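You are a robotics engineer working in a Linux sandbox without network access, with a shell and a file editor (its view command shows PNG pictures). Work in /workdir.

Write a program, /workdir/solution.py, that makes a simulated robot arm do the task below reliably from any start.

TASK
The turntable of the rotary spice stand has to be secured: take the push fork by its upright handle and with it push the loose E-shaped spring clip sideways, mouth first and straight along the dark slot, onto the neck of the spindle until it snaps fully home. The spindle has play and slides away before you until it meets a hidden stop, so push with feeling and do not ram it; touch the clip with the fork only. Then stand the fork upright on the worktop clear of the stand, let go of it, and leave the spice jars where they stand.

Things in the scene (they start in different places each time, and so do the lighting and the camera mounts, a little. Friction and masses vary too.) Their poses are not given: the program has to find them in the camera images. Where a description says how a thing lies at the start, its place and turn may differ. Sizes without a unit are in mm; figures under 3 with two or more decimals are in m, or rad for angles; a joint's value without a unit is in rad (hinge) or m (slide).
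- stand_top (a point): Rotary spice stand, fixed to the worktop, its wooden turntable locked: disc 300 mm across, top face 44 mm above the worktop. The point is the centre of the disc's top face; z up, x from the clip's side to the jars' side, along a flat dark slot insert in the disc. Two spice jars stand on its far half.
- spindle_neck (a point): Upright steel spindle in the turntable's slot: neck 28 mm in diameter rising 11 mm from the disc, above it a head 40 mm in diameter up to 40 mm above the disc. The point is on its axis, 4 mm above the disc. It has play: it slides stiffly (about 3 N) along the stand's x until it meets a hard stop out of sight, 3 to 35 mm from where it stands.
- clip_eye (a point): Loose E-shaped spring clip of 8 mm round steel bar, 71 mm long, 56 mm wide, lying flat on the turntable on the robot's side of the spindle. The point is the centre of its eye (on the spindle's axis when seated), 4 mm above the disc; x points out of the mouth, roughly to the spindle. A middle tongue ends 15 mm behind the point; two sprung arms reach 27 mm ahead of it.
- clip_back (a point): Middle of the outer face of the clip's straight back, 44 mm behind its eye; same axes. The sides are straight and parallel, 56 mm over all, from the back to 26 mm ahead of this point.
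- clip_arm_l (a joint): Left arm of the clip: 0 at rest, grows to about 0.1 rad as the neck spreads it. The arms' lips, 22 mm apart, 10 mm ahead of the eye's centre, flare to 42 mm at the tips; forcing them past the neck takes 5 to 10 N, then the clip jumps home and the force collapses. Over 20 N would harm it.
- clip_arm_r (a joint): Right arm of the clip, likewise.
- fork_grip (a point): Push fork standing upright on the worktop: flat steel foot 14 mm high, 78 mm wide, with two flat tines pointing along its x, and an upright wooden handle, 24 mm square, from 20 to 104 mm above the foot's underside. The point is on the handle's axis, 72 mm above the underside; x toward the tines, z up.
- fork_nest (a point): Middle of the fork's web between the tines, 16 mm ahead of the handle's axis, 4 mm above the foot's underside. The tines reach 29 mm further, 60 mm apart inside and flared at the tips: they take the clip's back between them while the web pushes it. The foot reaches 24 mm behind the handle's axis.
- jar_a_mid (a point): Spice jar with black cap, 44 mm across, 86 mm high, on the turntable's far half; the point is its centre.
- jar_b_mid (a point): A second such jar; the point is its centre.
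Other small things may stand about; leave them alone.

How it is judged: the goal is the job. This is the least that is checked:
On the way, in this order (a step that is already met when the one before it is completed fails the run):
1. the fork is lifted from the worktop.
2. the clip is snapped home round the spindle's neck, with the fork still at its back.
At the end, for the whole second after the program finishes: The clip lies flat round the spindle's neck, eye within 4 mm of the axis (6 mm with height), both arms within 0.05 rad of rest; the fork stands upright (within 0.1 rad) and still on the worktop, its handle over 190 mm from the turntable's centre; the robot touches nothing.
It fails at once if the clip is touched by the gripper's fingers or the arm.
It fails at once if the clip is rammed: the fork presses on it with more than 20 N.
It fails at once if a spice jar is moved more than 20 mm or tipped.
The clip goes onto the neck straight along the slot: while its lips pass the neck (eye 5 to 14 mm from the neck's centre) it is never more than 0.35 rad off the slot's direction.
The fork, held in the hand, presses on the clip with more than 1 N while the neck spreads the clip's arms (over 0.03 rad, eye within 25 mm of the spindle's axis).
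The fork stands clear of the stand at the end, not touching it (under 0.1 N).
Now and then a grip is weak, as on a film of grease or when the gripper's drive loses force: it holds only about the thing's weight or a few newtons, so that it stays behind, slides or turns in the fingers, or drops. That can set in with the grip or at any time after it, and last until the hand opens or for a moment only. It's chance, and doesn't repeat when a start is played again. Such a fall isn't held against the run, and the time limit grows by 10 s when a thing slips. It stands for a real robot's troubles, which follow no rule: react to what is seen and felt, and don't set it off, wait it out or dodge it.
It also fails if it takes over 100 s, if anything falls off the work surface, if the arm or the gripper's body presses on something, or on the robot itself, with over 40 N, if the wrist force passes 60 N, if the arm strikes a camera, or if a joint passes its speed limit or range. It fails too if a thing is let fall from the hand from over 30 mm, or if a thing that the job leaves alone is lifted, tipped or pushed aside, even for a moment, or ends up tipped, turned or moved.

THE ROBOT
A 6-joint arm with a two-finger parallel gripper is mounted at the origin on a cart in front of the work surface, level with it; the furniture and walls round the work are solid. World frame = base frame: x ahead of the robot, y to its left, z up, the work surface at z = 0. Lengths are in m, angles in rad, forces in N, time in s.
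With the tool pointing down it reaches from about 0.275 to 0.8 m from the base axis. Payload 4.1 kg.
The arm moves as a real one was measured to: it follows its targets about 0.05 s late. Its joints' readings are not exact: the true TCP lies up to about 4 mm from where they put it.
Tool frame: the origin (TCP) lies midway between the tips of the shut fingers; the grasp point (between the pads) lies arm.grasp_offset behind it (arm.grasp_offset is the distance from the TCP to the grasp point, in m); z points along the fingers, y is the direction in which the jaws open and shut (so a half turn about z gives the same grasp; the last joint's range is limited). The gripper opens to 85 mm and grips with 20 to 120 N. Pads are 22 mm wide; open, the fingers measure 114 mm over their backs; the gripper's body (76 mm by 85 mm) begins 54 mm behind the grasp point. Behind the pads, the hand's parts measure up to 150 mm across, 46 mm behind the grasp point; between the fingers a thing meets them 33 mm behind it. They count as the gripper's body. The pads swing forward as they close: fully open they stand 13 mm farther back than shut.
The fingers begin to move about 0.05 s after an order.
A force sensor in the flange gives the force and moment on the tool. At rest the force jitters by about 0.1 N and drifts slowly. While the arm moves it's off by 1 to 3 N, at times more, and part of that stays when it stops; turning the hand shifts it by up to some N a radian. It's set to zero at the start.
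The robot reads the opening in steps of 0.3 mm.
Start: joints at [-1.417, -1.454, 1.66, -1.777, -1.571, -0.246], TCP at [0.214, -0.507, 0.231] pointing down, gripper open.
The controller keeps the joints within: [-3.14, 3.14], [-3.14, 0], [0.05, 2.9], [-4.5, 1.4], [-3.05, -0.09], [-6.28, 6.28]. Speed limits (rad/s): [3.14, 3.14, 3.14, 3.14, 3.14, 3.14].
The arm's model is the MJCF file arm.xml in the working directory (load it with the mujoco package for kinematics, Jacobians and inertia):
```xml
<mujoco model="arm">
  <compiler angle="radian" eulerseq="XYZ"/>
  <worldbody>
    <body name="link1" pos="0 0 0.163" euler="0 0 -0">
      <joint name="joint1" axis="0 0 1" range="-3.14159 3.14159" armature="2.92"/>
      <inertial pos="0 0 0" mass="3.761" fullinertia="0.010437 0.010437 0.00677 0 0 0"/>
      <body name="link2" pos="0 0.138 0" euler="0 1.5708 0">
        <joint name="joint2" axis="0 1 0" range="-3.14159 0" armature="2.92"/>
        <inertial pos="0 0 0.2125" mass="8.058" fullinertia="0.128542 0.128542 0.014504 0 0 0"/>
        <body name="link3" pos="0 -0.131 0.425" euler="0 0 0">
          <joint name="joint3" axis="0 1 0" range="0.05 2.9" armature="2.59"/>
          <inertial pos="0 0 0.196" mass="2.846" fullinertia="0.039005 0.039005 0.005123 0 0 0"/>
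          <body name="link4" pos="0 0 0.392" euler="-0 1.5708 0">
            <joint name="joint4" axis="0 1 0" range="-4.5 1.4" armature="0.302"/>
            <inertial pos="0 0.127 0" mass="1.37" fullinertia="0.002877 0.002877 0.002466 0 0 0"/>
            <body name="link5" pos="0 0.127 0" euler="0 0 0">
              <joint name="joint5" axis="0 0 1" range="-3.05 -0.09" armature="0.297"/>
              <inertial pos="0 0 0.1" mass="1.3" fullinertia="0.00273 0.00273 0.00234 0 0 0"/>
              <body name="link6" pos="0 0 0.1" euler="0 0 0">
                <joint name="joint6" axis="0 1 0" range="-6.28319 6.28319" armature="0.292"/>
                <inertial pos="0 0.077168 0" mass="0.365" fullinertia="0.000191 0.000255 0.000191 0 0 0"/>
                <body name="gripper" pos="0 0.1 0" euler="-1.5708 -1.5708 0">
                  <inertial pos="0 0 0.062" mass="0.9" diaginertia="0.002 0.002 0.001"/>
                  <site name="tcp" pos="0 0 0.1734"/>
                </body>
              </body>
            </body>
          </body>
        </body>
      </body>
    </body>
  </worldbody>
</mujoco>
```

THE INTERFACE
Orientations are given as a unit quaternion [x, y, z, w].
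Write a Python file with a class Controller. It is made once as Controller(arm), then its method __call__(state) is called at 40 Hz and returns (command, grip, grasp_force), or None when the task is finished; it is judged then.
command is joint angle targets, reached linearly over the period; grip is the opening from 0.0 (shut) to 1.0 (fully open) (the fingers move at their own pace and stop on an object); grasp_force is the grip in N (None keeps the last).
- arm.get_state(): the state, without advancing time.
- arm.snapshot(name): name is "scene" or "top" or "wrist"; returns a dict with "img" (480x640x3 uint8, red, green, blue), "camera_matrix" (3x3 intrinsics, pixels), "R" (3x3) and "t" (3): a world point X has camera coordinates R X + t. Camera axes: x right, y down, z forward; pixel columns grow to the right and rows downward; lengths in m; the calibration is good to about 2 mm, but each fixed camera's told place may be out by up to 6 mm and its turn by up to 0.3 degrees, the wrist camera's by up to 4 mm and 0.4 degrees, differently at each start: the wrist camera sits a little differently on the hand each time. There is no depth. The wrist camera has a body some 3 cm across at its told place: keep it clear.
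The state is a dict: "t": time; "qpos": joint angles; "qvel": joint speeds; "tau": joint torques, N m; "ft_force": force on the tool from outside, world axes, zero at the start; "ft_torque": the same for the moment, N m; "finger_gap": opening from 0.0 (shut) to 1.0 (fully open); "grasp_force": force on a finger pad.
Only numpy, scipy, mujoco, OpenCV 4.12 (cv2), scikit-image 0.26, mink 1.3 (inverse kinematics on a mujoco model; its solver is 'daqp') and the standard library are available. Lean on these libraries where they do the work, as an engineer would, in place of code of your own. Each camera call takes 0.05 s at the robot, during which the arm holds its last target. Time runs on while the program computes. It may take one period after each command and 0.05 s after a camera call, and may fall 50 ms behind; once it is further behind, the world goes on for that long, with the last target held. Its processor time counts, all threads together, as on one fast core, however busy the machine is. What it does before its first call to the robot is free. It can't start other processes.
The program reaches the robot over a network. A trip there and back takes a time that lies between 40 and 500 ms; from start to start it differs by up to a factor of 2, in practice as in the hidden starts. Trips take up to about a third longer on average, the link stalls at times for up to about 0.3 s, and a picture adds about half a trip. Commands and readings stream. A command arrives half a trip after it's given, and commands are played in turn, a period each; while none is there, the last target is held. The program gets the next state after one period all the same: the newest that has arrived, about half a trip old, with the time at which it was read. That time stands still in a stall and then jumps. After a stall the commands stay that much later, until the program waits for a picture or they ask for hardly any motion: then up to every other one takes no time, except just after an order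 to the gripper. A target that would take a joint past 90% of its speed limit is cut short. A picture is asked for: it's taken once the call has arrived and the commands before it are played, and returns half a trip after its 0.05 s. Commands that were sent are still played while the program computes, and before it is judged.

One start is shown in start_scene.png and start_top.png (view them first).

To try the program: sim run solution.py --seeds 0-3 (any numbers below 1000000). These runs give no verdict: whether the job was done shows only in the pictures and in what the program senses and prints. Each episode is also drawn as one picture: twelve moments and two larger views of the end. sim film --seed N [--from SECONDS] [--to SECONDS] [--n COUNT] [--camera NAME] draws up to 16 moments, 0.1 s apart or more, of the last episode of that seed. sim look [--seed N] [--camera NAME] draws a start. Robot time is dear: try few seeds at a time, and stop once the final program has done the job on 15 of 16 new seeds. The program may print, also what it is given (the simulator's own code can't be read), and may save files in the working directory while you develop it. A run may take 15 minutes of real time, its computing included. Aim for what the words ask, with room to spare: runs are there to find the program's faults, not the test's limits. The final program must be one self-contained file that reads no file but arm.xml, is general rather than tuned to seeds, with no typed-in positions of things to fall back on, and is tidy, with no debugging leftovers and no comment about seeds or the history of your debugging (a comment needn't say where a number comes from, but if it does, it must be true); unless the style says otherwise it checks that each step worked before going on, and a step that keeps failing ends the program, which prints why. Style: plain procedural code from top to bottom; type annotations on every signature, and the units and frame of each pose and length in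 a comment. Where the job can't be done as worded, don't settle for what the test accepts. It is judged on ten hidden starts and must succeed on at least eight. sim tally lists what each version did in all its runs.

View /workdir/start_scene.png

View /workdir/start_top.png

```bash
cd /workdir; ls -la; sim --help; cat arm.xml | head -5; nproc
```

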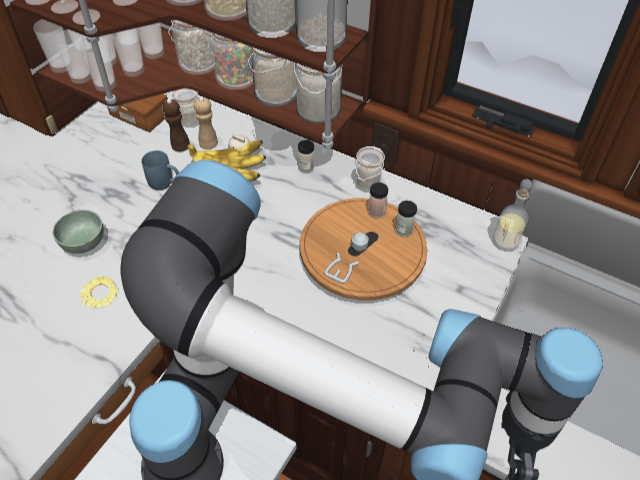

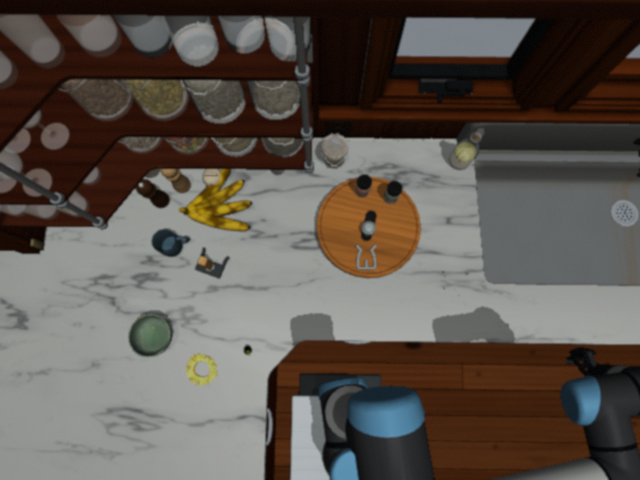

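```text
total 788
drwxr-xr-x  3 agent agent   4096 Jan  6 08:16 .
drwxr-xr-x 23 root  root    4096 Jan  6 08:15 ..
-rw-r--r--  1 agent agent   1908 Jan  1  1970 arm.xml
drwxr-xr-x  2 agent agent   4096 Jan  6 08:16 pics
-rw-r--r--  1 agent agent 398079 Jan  1  1970 start_scene.png
-rw-r--r--  1 agent agent 387214 Jan  1  1970 start_top.png
usage: sim [-h] {run,look,film,tally} ...

positional arguments:
  {run,look,film,tally}

options:
  -h, --help            show this help message and exit
<mujoco model="arm">
  <compiler angle="radian" eulerseq="XYZ"/>
  <worldbody>
    <body name="link1" pos="0 0 0.163" euler="0 0 -0">
      <joint name="joint1" axis="0 0 1" range="-3.14159 3.14159" armature="2.92"/>
4
```

```bash
cd /workdir; for c in run look film tally; do sim $c --help; done; for s in 0 1 2 3 4 5; do sim look --seed $s --camera top; done; ls pics
```

```text
usage: sim run [-h] [--seeds SEEDS] [--film] program

positional arguments:
  program

options:
  -h, --help     show this help message and exit
  --seeds SEEDS
  --film
usage: sim look [-h] [--seed SEED] [--camera CAMERA]

options:
  -h, --help       show this help message and exit
  --seed SEED
  --camera CAMERA
usage: sim film [-h] [--seed SEED] [--from START] [--to STOP] [--n N]
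                [--camera CAMERA]

options:
  -h, --help       show this help message and exit
  --seed SEED
  --from START
  --to STOP
  --n N
  --camera CAMERA
usage: sim tally [-h] [program]

positional arguments:
  program

options:
  -h, --help  show this help message and exit
picture: /workdir/pics/look_1.png
picture: /workdir/pics/look_2.png
picture: /workdir/pics/look_3.png
picture: /workdir/pics/look_4.png
picture: /workdir/pics/look_5.png
picture: /workdir/pics/look_6.png
look_1.png
look_2.png
look_3.png
look_4.png
look_5.png
look_6.png
```

```bash
cd /workdir; for s in 6 7 8 9 10 11; do sim look --seed $s --camera top; done; sim look --seed 0 --camera wrist; python -c "
import cv2,numpy as np
im=[cv2.imread(f'pics/look_{i}.png') for i in range(1,13)]
print(im[0].shape)
cv2.imwrite('m1.png',np.vstack([np.hstack(im[i:i+3]) for i in (0,3)]))
cv2.imwrite('m2.png',np.vstack([np.hstack(im[i:i+3]) for i in (6,9)]))"
```

View /workdir/m1.png

View /workdir/m2.png

View /workdir/pics/look_13.png

```text
picture: /workdir/pics/look_7.png
picture: /workdir/pics/look_8.png
picture: /workdir/pics/look_9.png
picture: /workdir/pics/look_10.png
picture: /workdir/pics/look_11.png
picture: /workdir/pics/look_12.png
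picture: /workdir/pics/look_13.png
(480, 640, 3)
```

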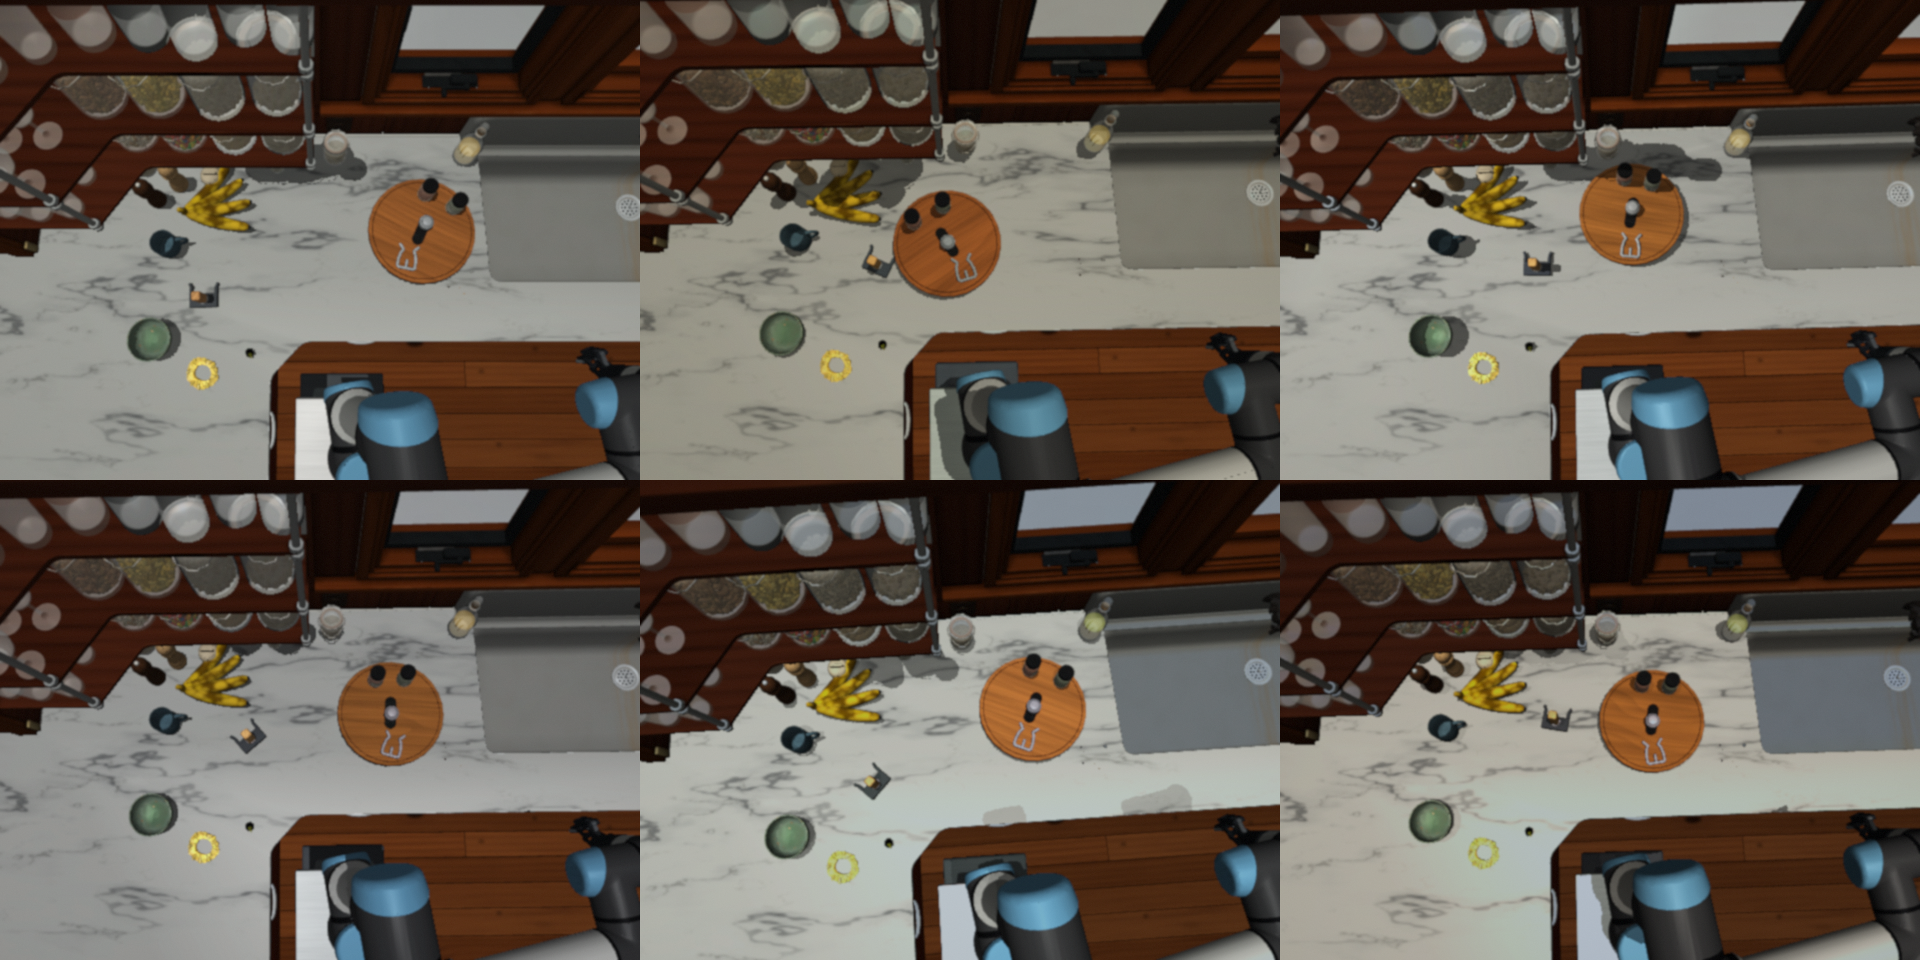

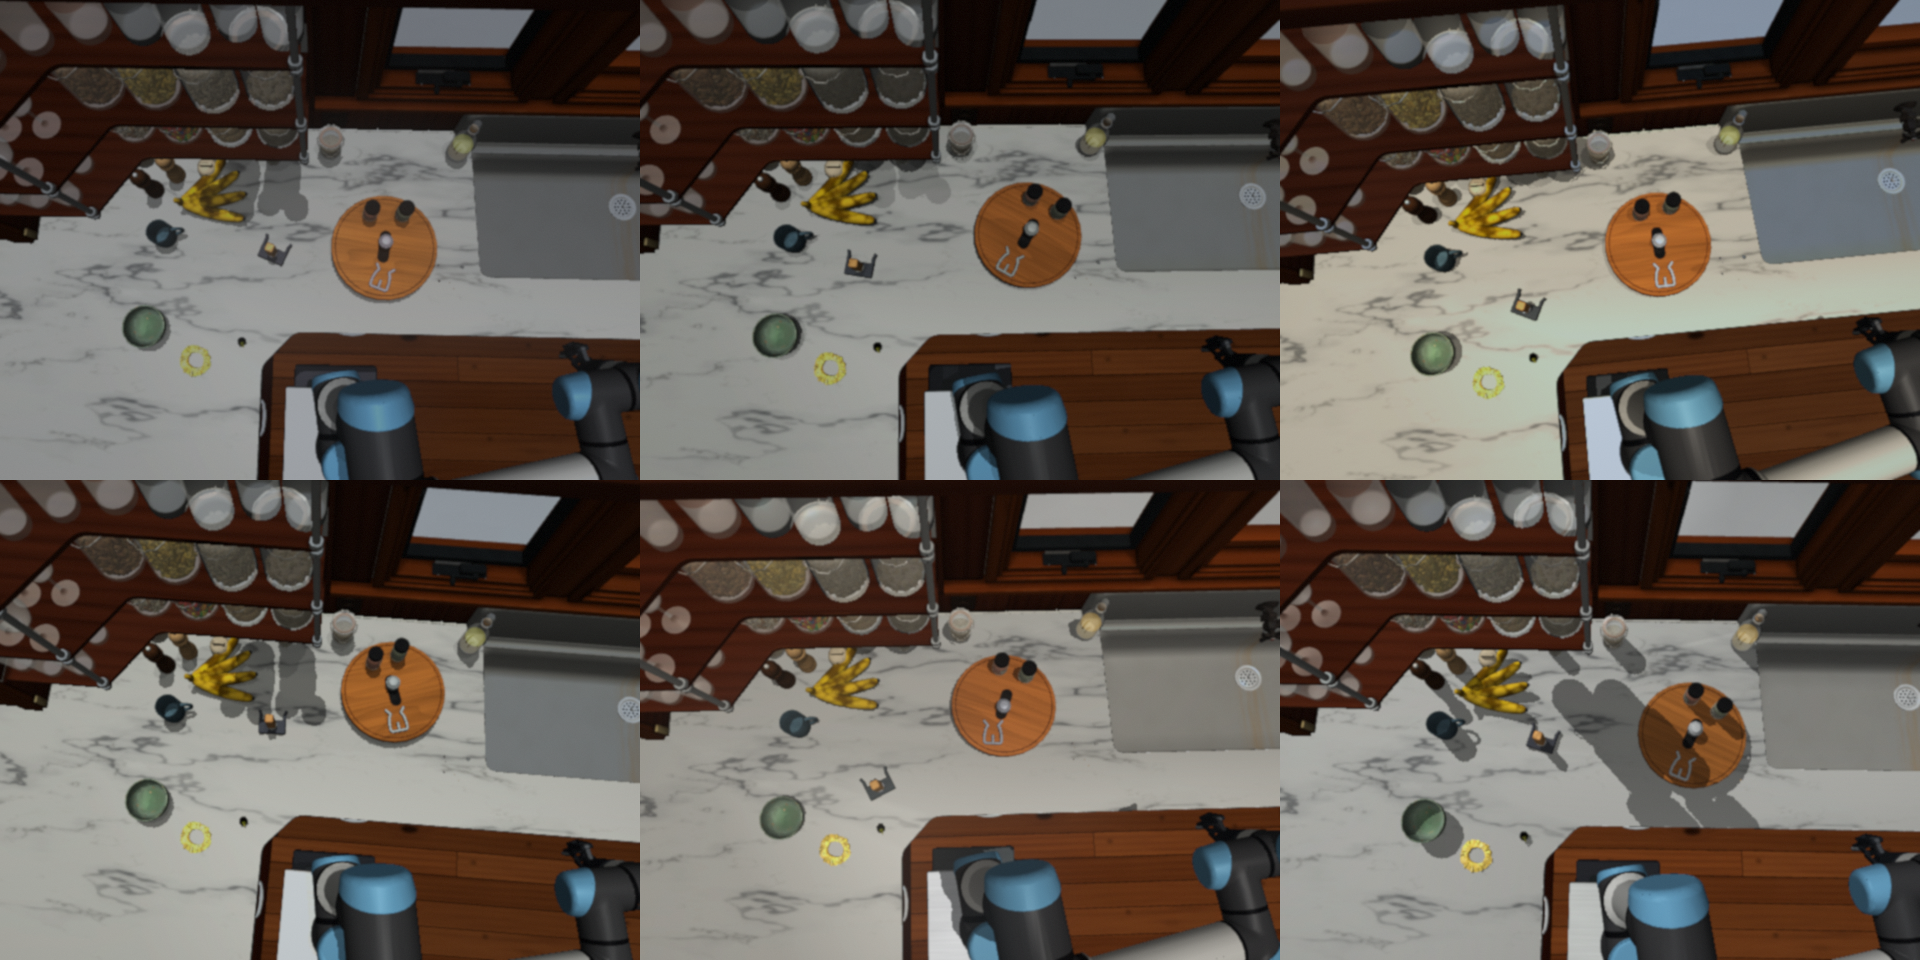

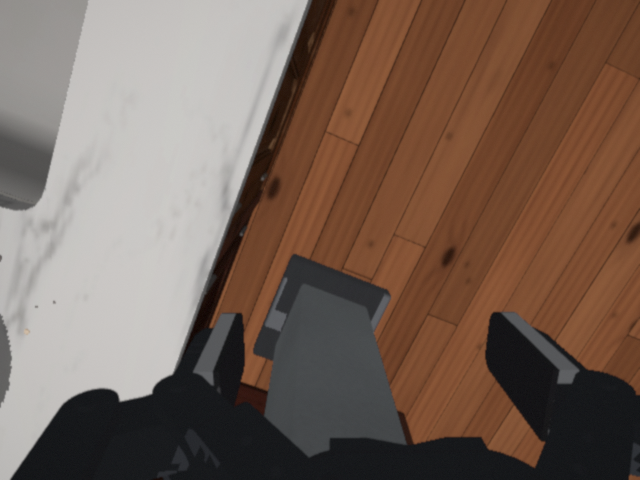

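```bash
cd /workdir; mkdir -p d; cat > probe0.py <<'E'
import numpy as np, pickle, mujoco, time
class Controller:
    def __init__(s,arm):
        s.arm=arm
    def __call__(s,st):
        np.set_printoptions(precision=4,suppress=True)
        print(st, s.arm.grasp_offset, [a for a in dir(s.arm) if a[0]!='_'])
        o={}
        for n in ('top','scene','wrist'):
            p=s.arm.snapshot(n);o[n]=p
            print(n,s.arm.get_state()['t'],p['camera_matrix'],p['R'],-p['R'].T@p['t'], p.keys())
        m=mujoco.MjModel.from_xml_path('arm.xml');d=mujoco.MjData(m);d.qpos[:]=st['qpos'];mujoco.mj_kinematics(m,d)
        R=d.site_xmat[0].reshape(3,3);x=d.site_xpos[0];print(R,x)
        print('cam in tool',R.T@p['R'].T,R.T@(-p['R'].T@p['t']-x))
        pickle.dump(o,open(f'd/start_{time.time_ns()}.pkl','wb'))
        return None
E
sim run probe0.py --seeds 0-1; ls d
```

```text
seed 0: ran (1.92 s)
  peaks (forces smoothed over 0.04 s; joint_speed as a share of its limit): {'wrist_N': 0.02, 'joint_speed': 0.0}
  printed:
    {'t': 0.0, 'qpos': array([-1.4171, -1.4535,  1.66  , -1.7773, -1.5708, -0.2461]), 'qvel': array([ 0.0021, -0.0009, -0.0032, -0.0024, -0.0025, -0.0003]), 'tau': array([  0.0389, -27.8689, -22.6521,  -2.5566,  -0.0045,   0.019 ]), 'ft_force': array([0., 0., 0.]), 'ft_torque': array([-0.0001, -0.0007,  0.0004]), 'grasp_force': 0.0, 'finger_gap': 1.001463700234192} 0.0187 ['MotionError', 'get_state', 'grasp_offset', 'snapshot']
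    top 0.15 [[487.4738   0.     319.7067]
     [  0.     487.4738 242.6796]
     [  0.       0.       1.    ]] [[-0.0046 -1.      0.001 ]
     [-0.9792  0.0043 -0.2028]
     [ 0.2028 -0.0019 -0.9792]] [0.2969 0.0965 1.3693] dict_keys(['img', 'camera_matrix', 'R', 't'])
    scene 0.375 [[650.3754   0.     310.5099]
     [  0.     650.3754 231.0853]
     [  0.       0.       1.    ]] [[ 0.5091 -0.8604 -0.0231]
     [-0.6614 -0.3739 -0.6502]
     [ 0.5508  0.3463 -0.7594]] [-0.28   -0.4473  1.2027] dict_keys(['img', 'camera_matrix', 'R', 't'])
    wrist 0.5583 [[406.6393   0.     312.5095]
     [  0.     406.6393 240.2585]
     [  0.       0.       1.    ]] [[-0.9211 -0.3894  0.0004]
     [-0.3746  0.8863  0.2724]
     [-0.1064  0.2507 -0.9622]] [ 0.2563 -0.5643  0.373 ] dict_keys(['img', 'camera_matrix', 'R', 't'])
    [[ 0.3892 -0.9211 -0.    ]
     [-0.9211 -0.3892  0.    ]
     [-0.      0.     -1.    ]] [ 0.2141 -0.5066  0.2313]
    cam in tool [[ 0.0002 -0.9622 -0.2724]
     [ 1.      0.0001  0.0005]
     [-0.0004 -0.2724  0.9622]] [ 0.0696 -0.0164 -0.1417]
seed 1: ran (1.88 s)
  peaks (forces smoothed over 0.04 s; joint_speed as a share of its limit): {'wrist_N': 0.02, 'joint_speed': 0.0}
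  printed:
    {'t': 0.0, 'qpos': array([-1.4171, -1.4535,  1.66  , -1.7773, -1.5708, -0.2461]), 'qvel': array([-0.0006,  0.0009, -0.0027, -0.001 ,  0.0048,  0.003 ]), 'tau': array([  0.0492, -27.9311, -22.6286,  -2.5496,   0.0479,   0.0442]), 'ft_force': array([0., 0., 0.]), 'ft_torque': array([0.0085, 0.0056, 0.0032]), 'grasp_force': 0.0, 'finger_gap': 1.001463700234192} 0.0187 ['MotionError', 'get_state', 'grasp_offset', 'snapshot']
    top 0.1333 [[487.4738   0.     319.7067]
     [  0.     487.4738 242.6796]
     [  0.       0.       1.    ]] [[-0.019  -0.9998  0.0033]
     [-0.9837  0.0181 -0.1788]
     [ 0.1787 -0.0067 -0.9839]] [0.2966 0.0858 1.3648] dict_keys(['img', 'camera_matrix', 'R', 't'])
    scene 0.325 [[650.3754   0.     310.5099]
     [  0.     650.3754 231.0853]
     [  0.       0.       1.    ]] [[ 0.5251 -0.851  -0.0036]
     [-0.6417 -0.3931 -0.6585]
     [ 0.559   0.3481 -0.7525]] [-0.2638 -0.429   1.2053] dict_keys(['img', 'camera_matrix', 'R', 't'])
    wrist 0.5417 [[406.6393   0.     312.5095]
     [  0.     406.6393 240.2585]
     [  0.       0.       1.    ]] [[-0.9211 -0.3894  0.0004]
     [-0.3746  0.8863  0.2724]
     [-0.1064  0.2507 -0.9622]] [ 0.2563 -0.5643  0.373 ] dict_keys(['img', 'camera_matrix', 'R', 't'])
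    [[ 0.3892 -0.9211 -0.    ]
     [-0.9211 -0.3892  0.    ]
     [-0.      0.     -1.    ]] [ 0.2141 -0.5066  0.2313]
    cam in tool [[ 0.0002 -0.9622 -0.2724]
     [ 1.      0.0001  0.0005]
     [-0.0004 -0.2724  0.9622]] [ 0.0696 -0.0164 -0.1417]
2 run
start_1799223512505844278.pkl
start_1799223512531375156.pkl
```

```bash
cd /workdir; cat > t0.py <<'E'
import cv2,numpy as np,pickle,glob
o=pickle.load(open(sorted(glob.glob('d/start*'))[0],'rb'))['top']
def ground(p,uv,z):
    C=-p['R'].T@p['t'];d=p['R'].T@np.linalg.solve(p['camera_matrix'],[*uv,1]);return C+d*(z-C[2])/d[2]
for n,uv,z in [('stand',(421,231),.044),('fork',(204,299),0),('pipe',(312,170),0),('mug',(165,243),.08),('ban',(245,228),.02),('bowl',(150,340),.05),('pin',(250,352),0),('edge',(400,342),0),('wall',(400,133),0),('sink',(485,250),0),('glass',(335,145),.1)]: print(n,ground(o,uv,z).round(3))
fk=[(204,296),(238,262),(258,264),(248,257),(235,302),(276,238),(274,250),(221,265),(248,305),(272,243),(238,304),(264,260)]
ims=[cv2.imread(f'pics/look_{i}.png') for i in range(1,13)]
cr=[cv2.resize(im[v-32:v+32,u-32:u+32],None,fx=5,fy=5,interpolation=cv2.INTER_CUBIC) for im,(u,v) in zip(ims,fk)]
cv2.imwrite('m1.png',np.vstack([np.hstack(cr[i:i+4]) for i in (0,4,8)]))
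E
python t0.py
```

View /workdir/m1.png

```text
stand [ 0.564 -0.204  0.044]
fork [0.391 0.402 0.   ]
pipe [0.761 0.095 0.   ]
mug [0.537 0.491 0.08 ]
ban [0.587 0.286 0.02 ]
bowl [0.282 0.53  0.05 ]
pin [0.244 0.273 0.   ]
edge [ 0.263 -0.139  0.   ]
wall [ 0.871 -0.168  0.   ]
sink [ 0.515 -0.393  0.   ]
glass [0.797 0.03  0.1  ]
```

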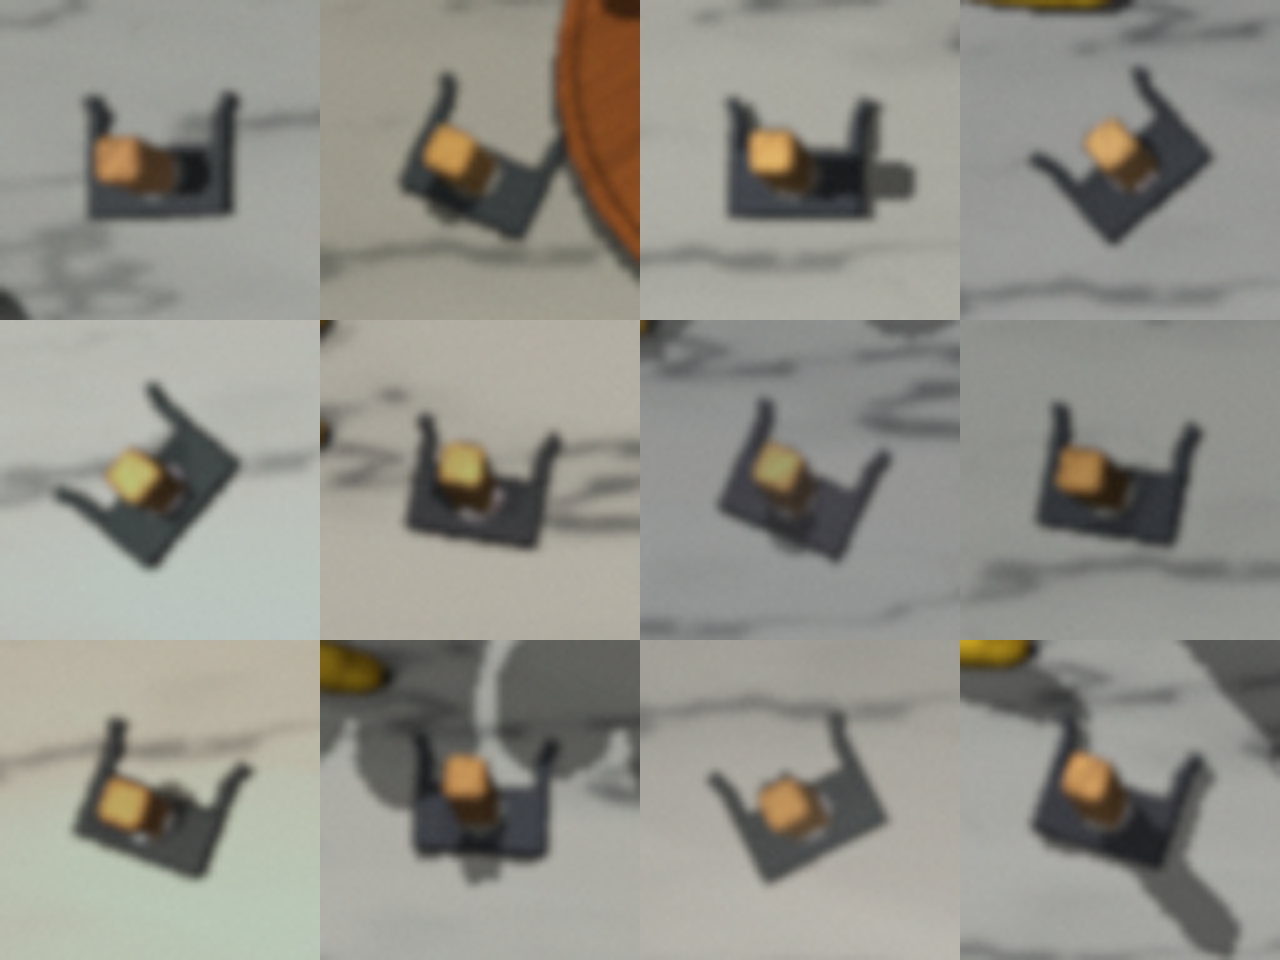

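```bash
cd /workdir; cat > base.py <<'E'
from __future__ import annotations
import cv2, mujoco, numpy as np
from scipy.spatial.transform import Rotation
cv2.setNumThreads(1)
DT=0.025
def rot2(a): return np.array([[np.cos(a),-np.sin(a)],[np.sin(a),np.cos(a)]])
def project(p,X):
    c=X@p['R'].T+p['t']; u=c@p['camera_matrix'].T; return u[...,:2]/u[...,2:]
def ground(p,uv,z):
    C=-p['R'].T@p['t'];d=p['R'].T@np.linalg.solve(p['camera_matrix'],[*uv,1]);return C+d*(z-C[2])/d[2]
def ortho(p,img,z,org,yaw,res,n):
    # out[i,j] = org + rot(yaw) @ (i,j)*res
    A=np.zeros((3,3)); r=rot2(yaw)*res; A[:2,0]=r[:,1];A[:2,1]=r[:,0];A[:,2]=[*org,z]
    B=p['R']@A;B[:,2]+=p['t']
    return cv2.warpPerspective(img,p['camera_matrix']@B,(n[1],n[0]),flags=cv2.INTER_LINEAR|cv2.WARP_INVERSE_MAP)
def warmth(img):
    f=img.astype(np.float32); return (f[...,0]-f[...,2])/(f[...,0]+f[...,2]+10)
def find_stand(p):
    res=.003;org=np.array([.1,-.7])
    w=np.clip(warmth(p['img']),0,.4)
    o=ortho(p,w,.044,org,0,res,(300,470))
    g=np.hypot(*np.mgrid[-58:59,-58:59])*res
    T=((g<.15)&(g>.12)).astype(np.float32);T/=T.sum();O=((g>.152)&(g<.172)).astype(np.float32);T-=O/O.sum()
    s=cv2.filter2D(o,-1,T); i=np.unravel_index(s.argmax(),s.shape)
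    return org+np.array(i)*res,s.max()
FOOT=np.array([(-24,-39),(36,-39),(45,-43),(45,-35),(36,-30),(16,-30),(16,30),(36,30),(45,35),(45,43),(36,39),(-24,39)])*1e-3
def find_fork(p):
    res=.002;org=np.array([.15,-.7]);n=(340,700)
    g=np.log(p['img'].max(2).astype(np.float32)+10)
    dark=np.log(p['img'][...,2].astype(np.float32)+25)
    o=ortho(p,dark,.010,org,0,res,n)
    f=p['img'].astype(np.float32)
    w=ortho(p,np.clip(warmth(p['img']),0,.35)*np.clip((f[...,0]-60)/60,0,1),.104,org,0,res,n)
    h=cv2.blur(w,(9,9))*1.0; ring=(cv2.blur(w,(31,31))*961-cv2.blur(w,(19,19))*361)/600
    h=h-ring
    pk=(h==cv2.dilate(h,np.ones((15,15))))&(h>.08)
    cand=np.argwhere(pk);cand=cand[np.argsort(-h[pk])][:15]
    out=[]
    Ts=[]
    for a in np.arange(-36,36)*np.pi/36:
        m=np.zeros((71,71),np.uint8);cv2.fillPoly(m,[np.round(((FOOT@rot2(a).T)[:,::-1]/res+35)*16).astype(np.int32)],255,cv2.LINE_AA,4)
        Ts.append((a,1-m.astype(np.float32)/255))
    for i,j in cand:
        if min(i,j)<40 or i>n[0]-41 or j>n[1]-41: continue
        win=o[i-39:i+40,j-39:j+40]
        best=max((cv2.matchTemplate(win,T,cv2.TM_CCOEFF_NORMED).max(),k) for k,(a,T) in enumerate(Ts))
        s=cv2.matchTemplate(win,Ts[best[1]][1],cv2.TM_CCOEFF_NORMED);d=np.array(np.unravel_index(s.argmax(),s.shape))-4
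        out.append((best[0],h[i,j],*(org+(np.array([i,j])+d)*res),Ts[best[1]][0]))
    return sorted(out,reverse=True)
M=mujoco.MjModel.from_xml_path('arm.xml');D=mujoco.MjData(M)
def fk(q):
    D.qpos[:]=q;mujoco.mj_kinematics(M,D);return D.site_xpos[0].copy(),D.site_xmat[0].reshape(3,3).copy()
def down(yaw):
    c,s=np.cos(yaw),np.sin(yaw);return np.array([[c,s,0],[s,-c,0],[0,0,-1.]])
def ik(pose,q):
    q=q.copy();J=np.zeros((6,6));Rd=down(pose[3])
    for _ in range(20):
        x,R=fk(q);e=np.r_[pose[:3]-x,Rotation.from_matrix(Rd@R.T).as_rotvec()]
        if np.abs(e).max()<1e-6:break
        mujoco.mj_comPos(M,D);mujoco.mj_jacSite(M,D,J[:3],J[3:],0);q+=np.linalg.solve(J,e)
    return q
E
cat > t1.py <<'E'
from base import *
import pickle,glob,time
np.set_printoptions(precision=3,suppress=True)
o=pickle.load(open(sorted(glob.glob('d/start*'))[0],'rb'))['top']
for i in range(1,13):
    o['img']=cv2.imread(f'pics/look_{i}.png')[...,::-1].copy();t=time.time()
    print(i-1,find_stand(o),np.array(find_fork(o)[:2]).ravel(),round(time.time()-t,2))
E
python t1.py
```

```text
0 (array([ 0.568, -0.205]), np.float32(0.3188907)) [ 0.912  0.333  0.392  0.4    0.     0.386  0.245  0.67  -0.252  1.658] 0.35
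1 (array([0.538, 0.113]), np.float32(0.30257303)) [ 0.538  0.313  0.484  0.314 -0.524  0.438  0.225  0.238  0.416  2.967] 0.41
2 (array([ 0.622, -0.013]), np.float32(0.28851968)) [ 0.871  0.333  0.478  0.25   0.     0.422  0.173  0.65   0.416 -0.873] 0.41
3 (array([ 0.562, -0.118]), np.float32(0.31602848)) [0.912 0.307 0.502 0.272 0.698 0.459 0.261 0.232 0.394 2.967] 0.4
4 (array([ 0.577, -0.124]), np.float32(0.31926945)) [ 0.907  0.249  0.378  0.314  0.873  0.403  0.208  0.694 -0.148  2.007] 0.37
5 (array([ 0.544, -0.067]), np.float32(0.26442492)) [ 0.889  0.273  0.55   0.202 -0.175  0.401  0.269  0.662 -0.072  2.88 ] 0.34
6 (array([ 0.523, -0.1  ]), np.float32(0.31249502)) [ 0.906  0.234  0.516  0.21  -0.436  0.452  0.214  0.248  0.422 -2.967] 0.38
7 (array([ 0.559, -0.112]), np.float32(0.3250564)) [ 0.924  0.341  0.478  0.358 -0.175  0.473  0.247  0.23   0.438 -2.967] 0.38
8 (array([ 0.535, -0.082]), np.float32(0.27048877)) [ 0.911  0.304  0.364  0.282 -0.349  0.406  0.206  0.632 -0.014 -2.531] 0.31
9 (array([ 0.625, -0.127]), np.float32(0.2894358)) [ 0.658  0.341  0.538  0.212 -0.087  0.426  0.228  0.258  0.416  2.967] 0.36
10 (array([ 0.589, -0.046]), np.float32(0.27212054)) [0.887 0.319 0.37  0.304 0.436 0.434 0.236 0.228 0.418 2.967] 0.35
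11 (array([ 0.502, -0.175]), np.float32(0.31507674)) [ 0.822  0.337  0.49   0.24  -0.349  0.395  0.21   0.606 -0.208  1.571] 0.34
```

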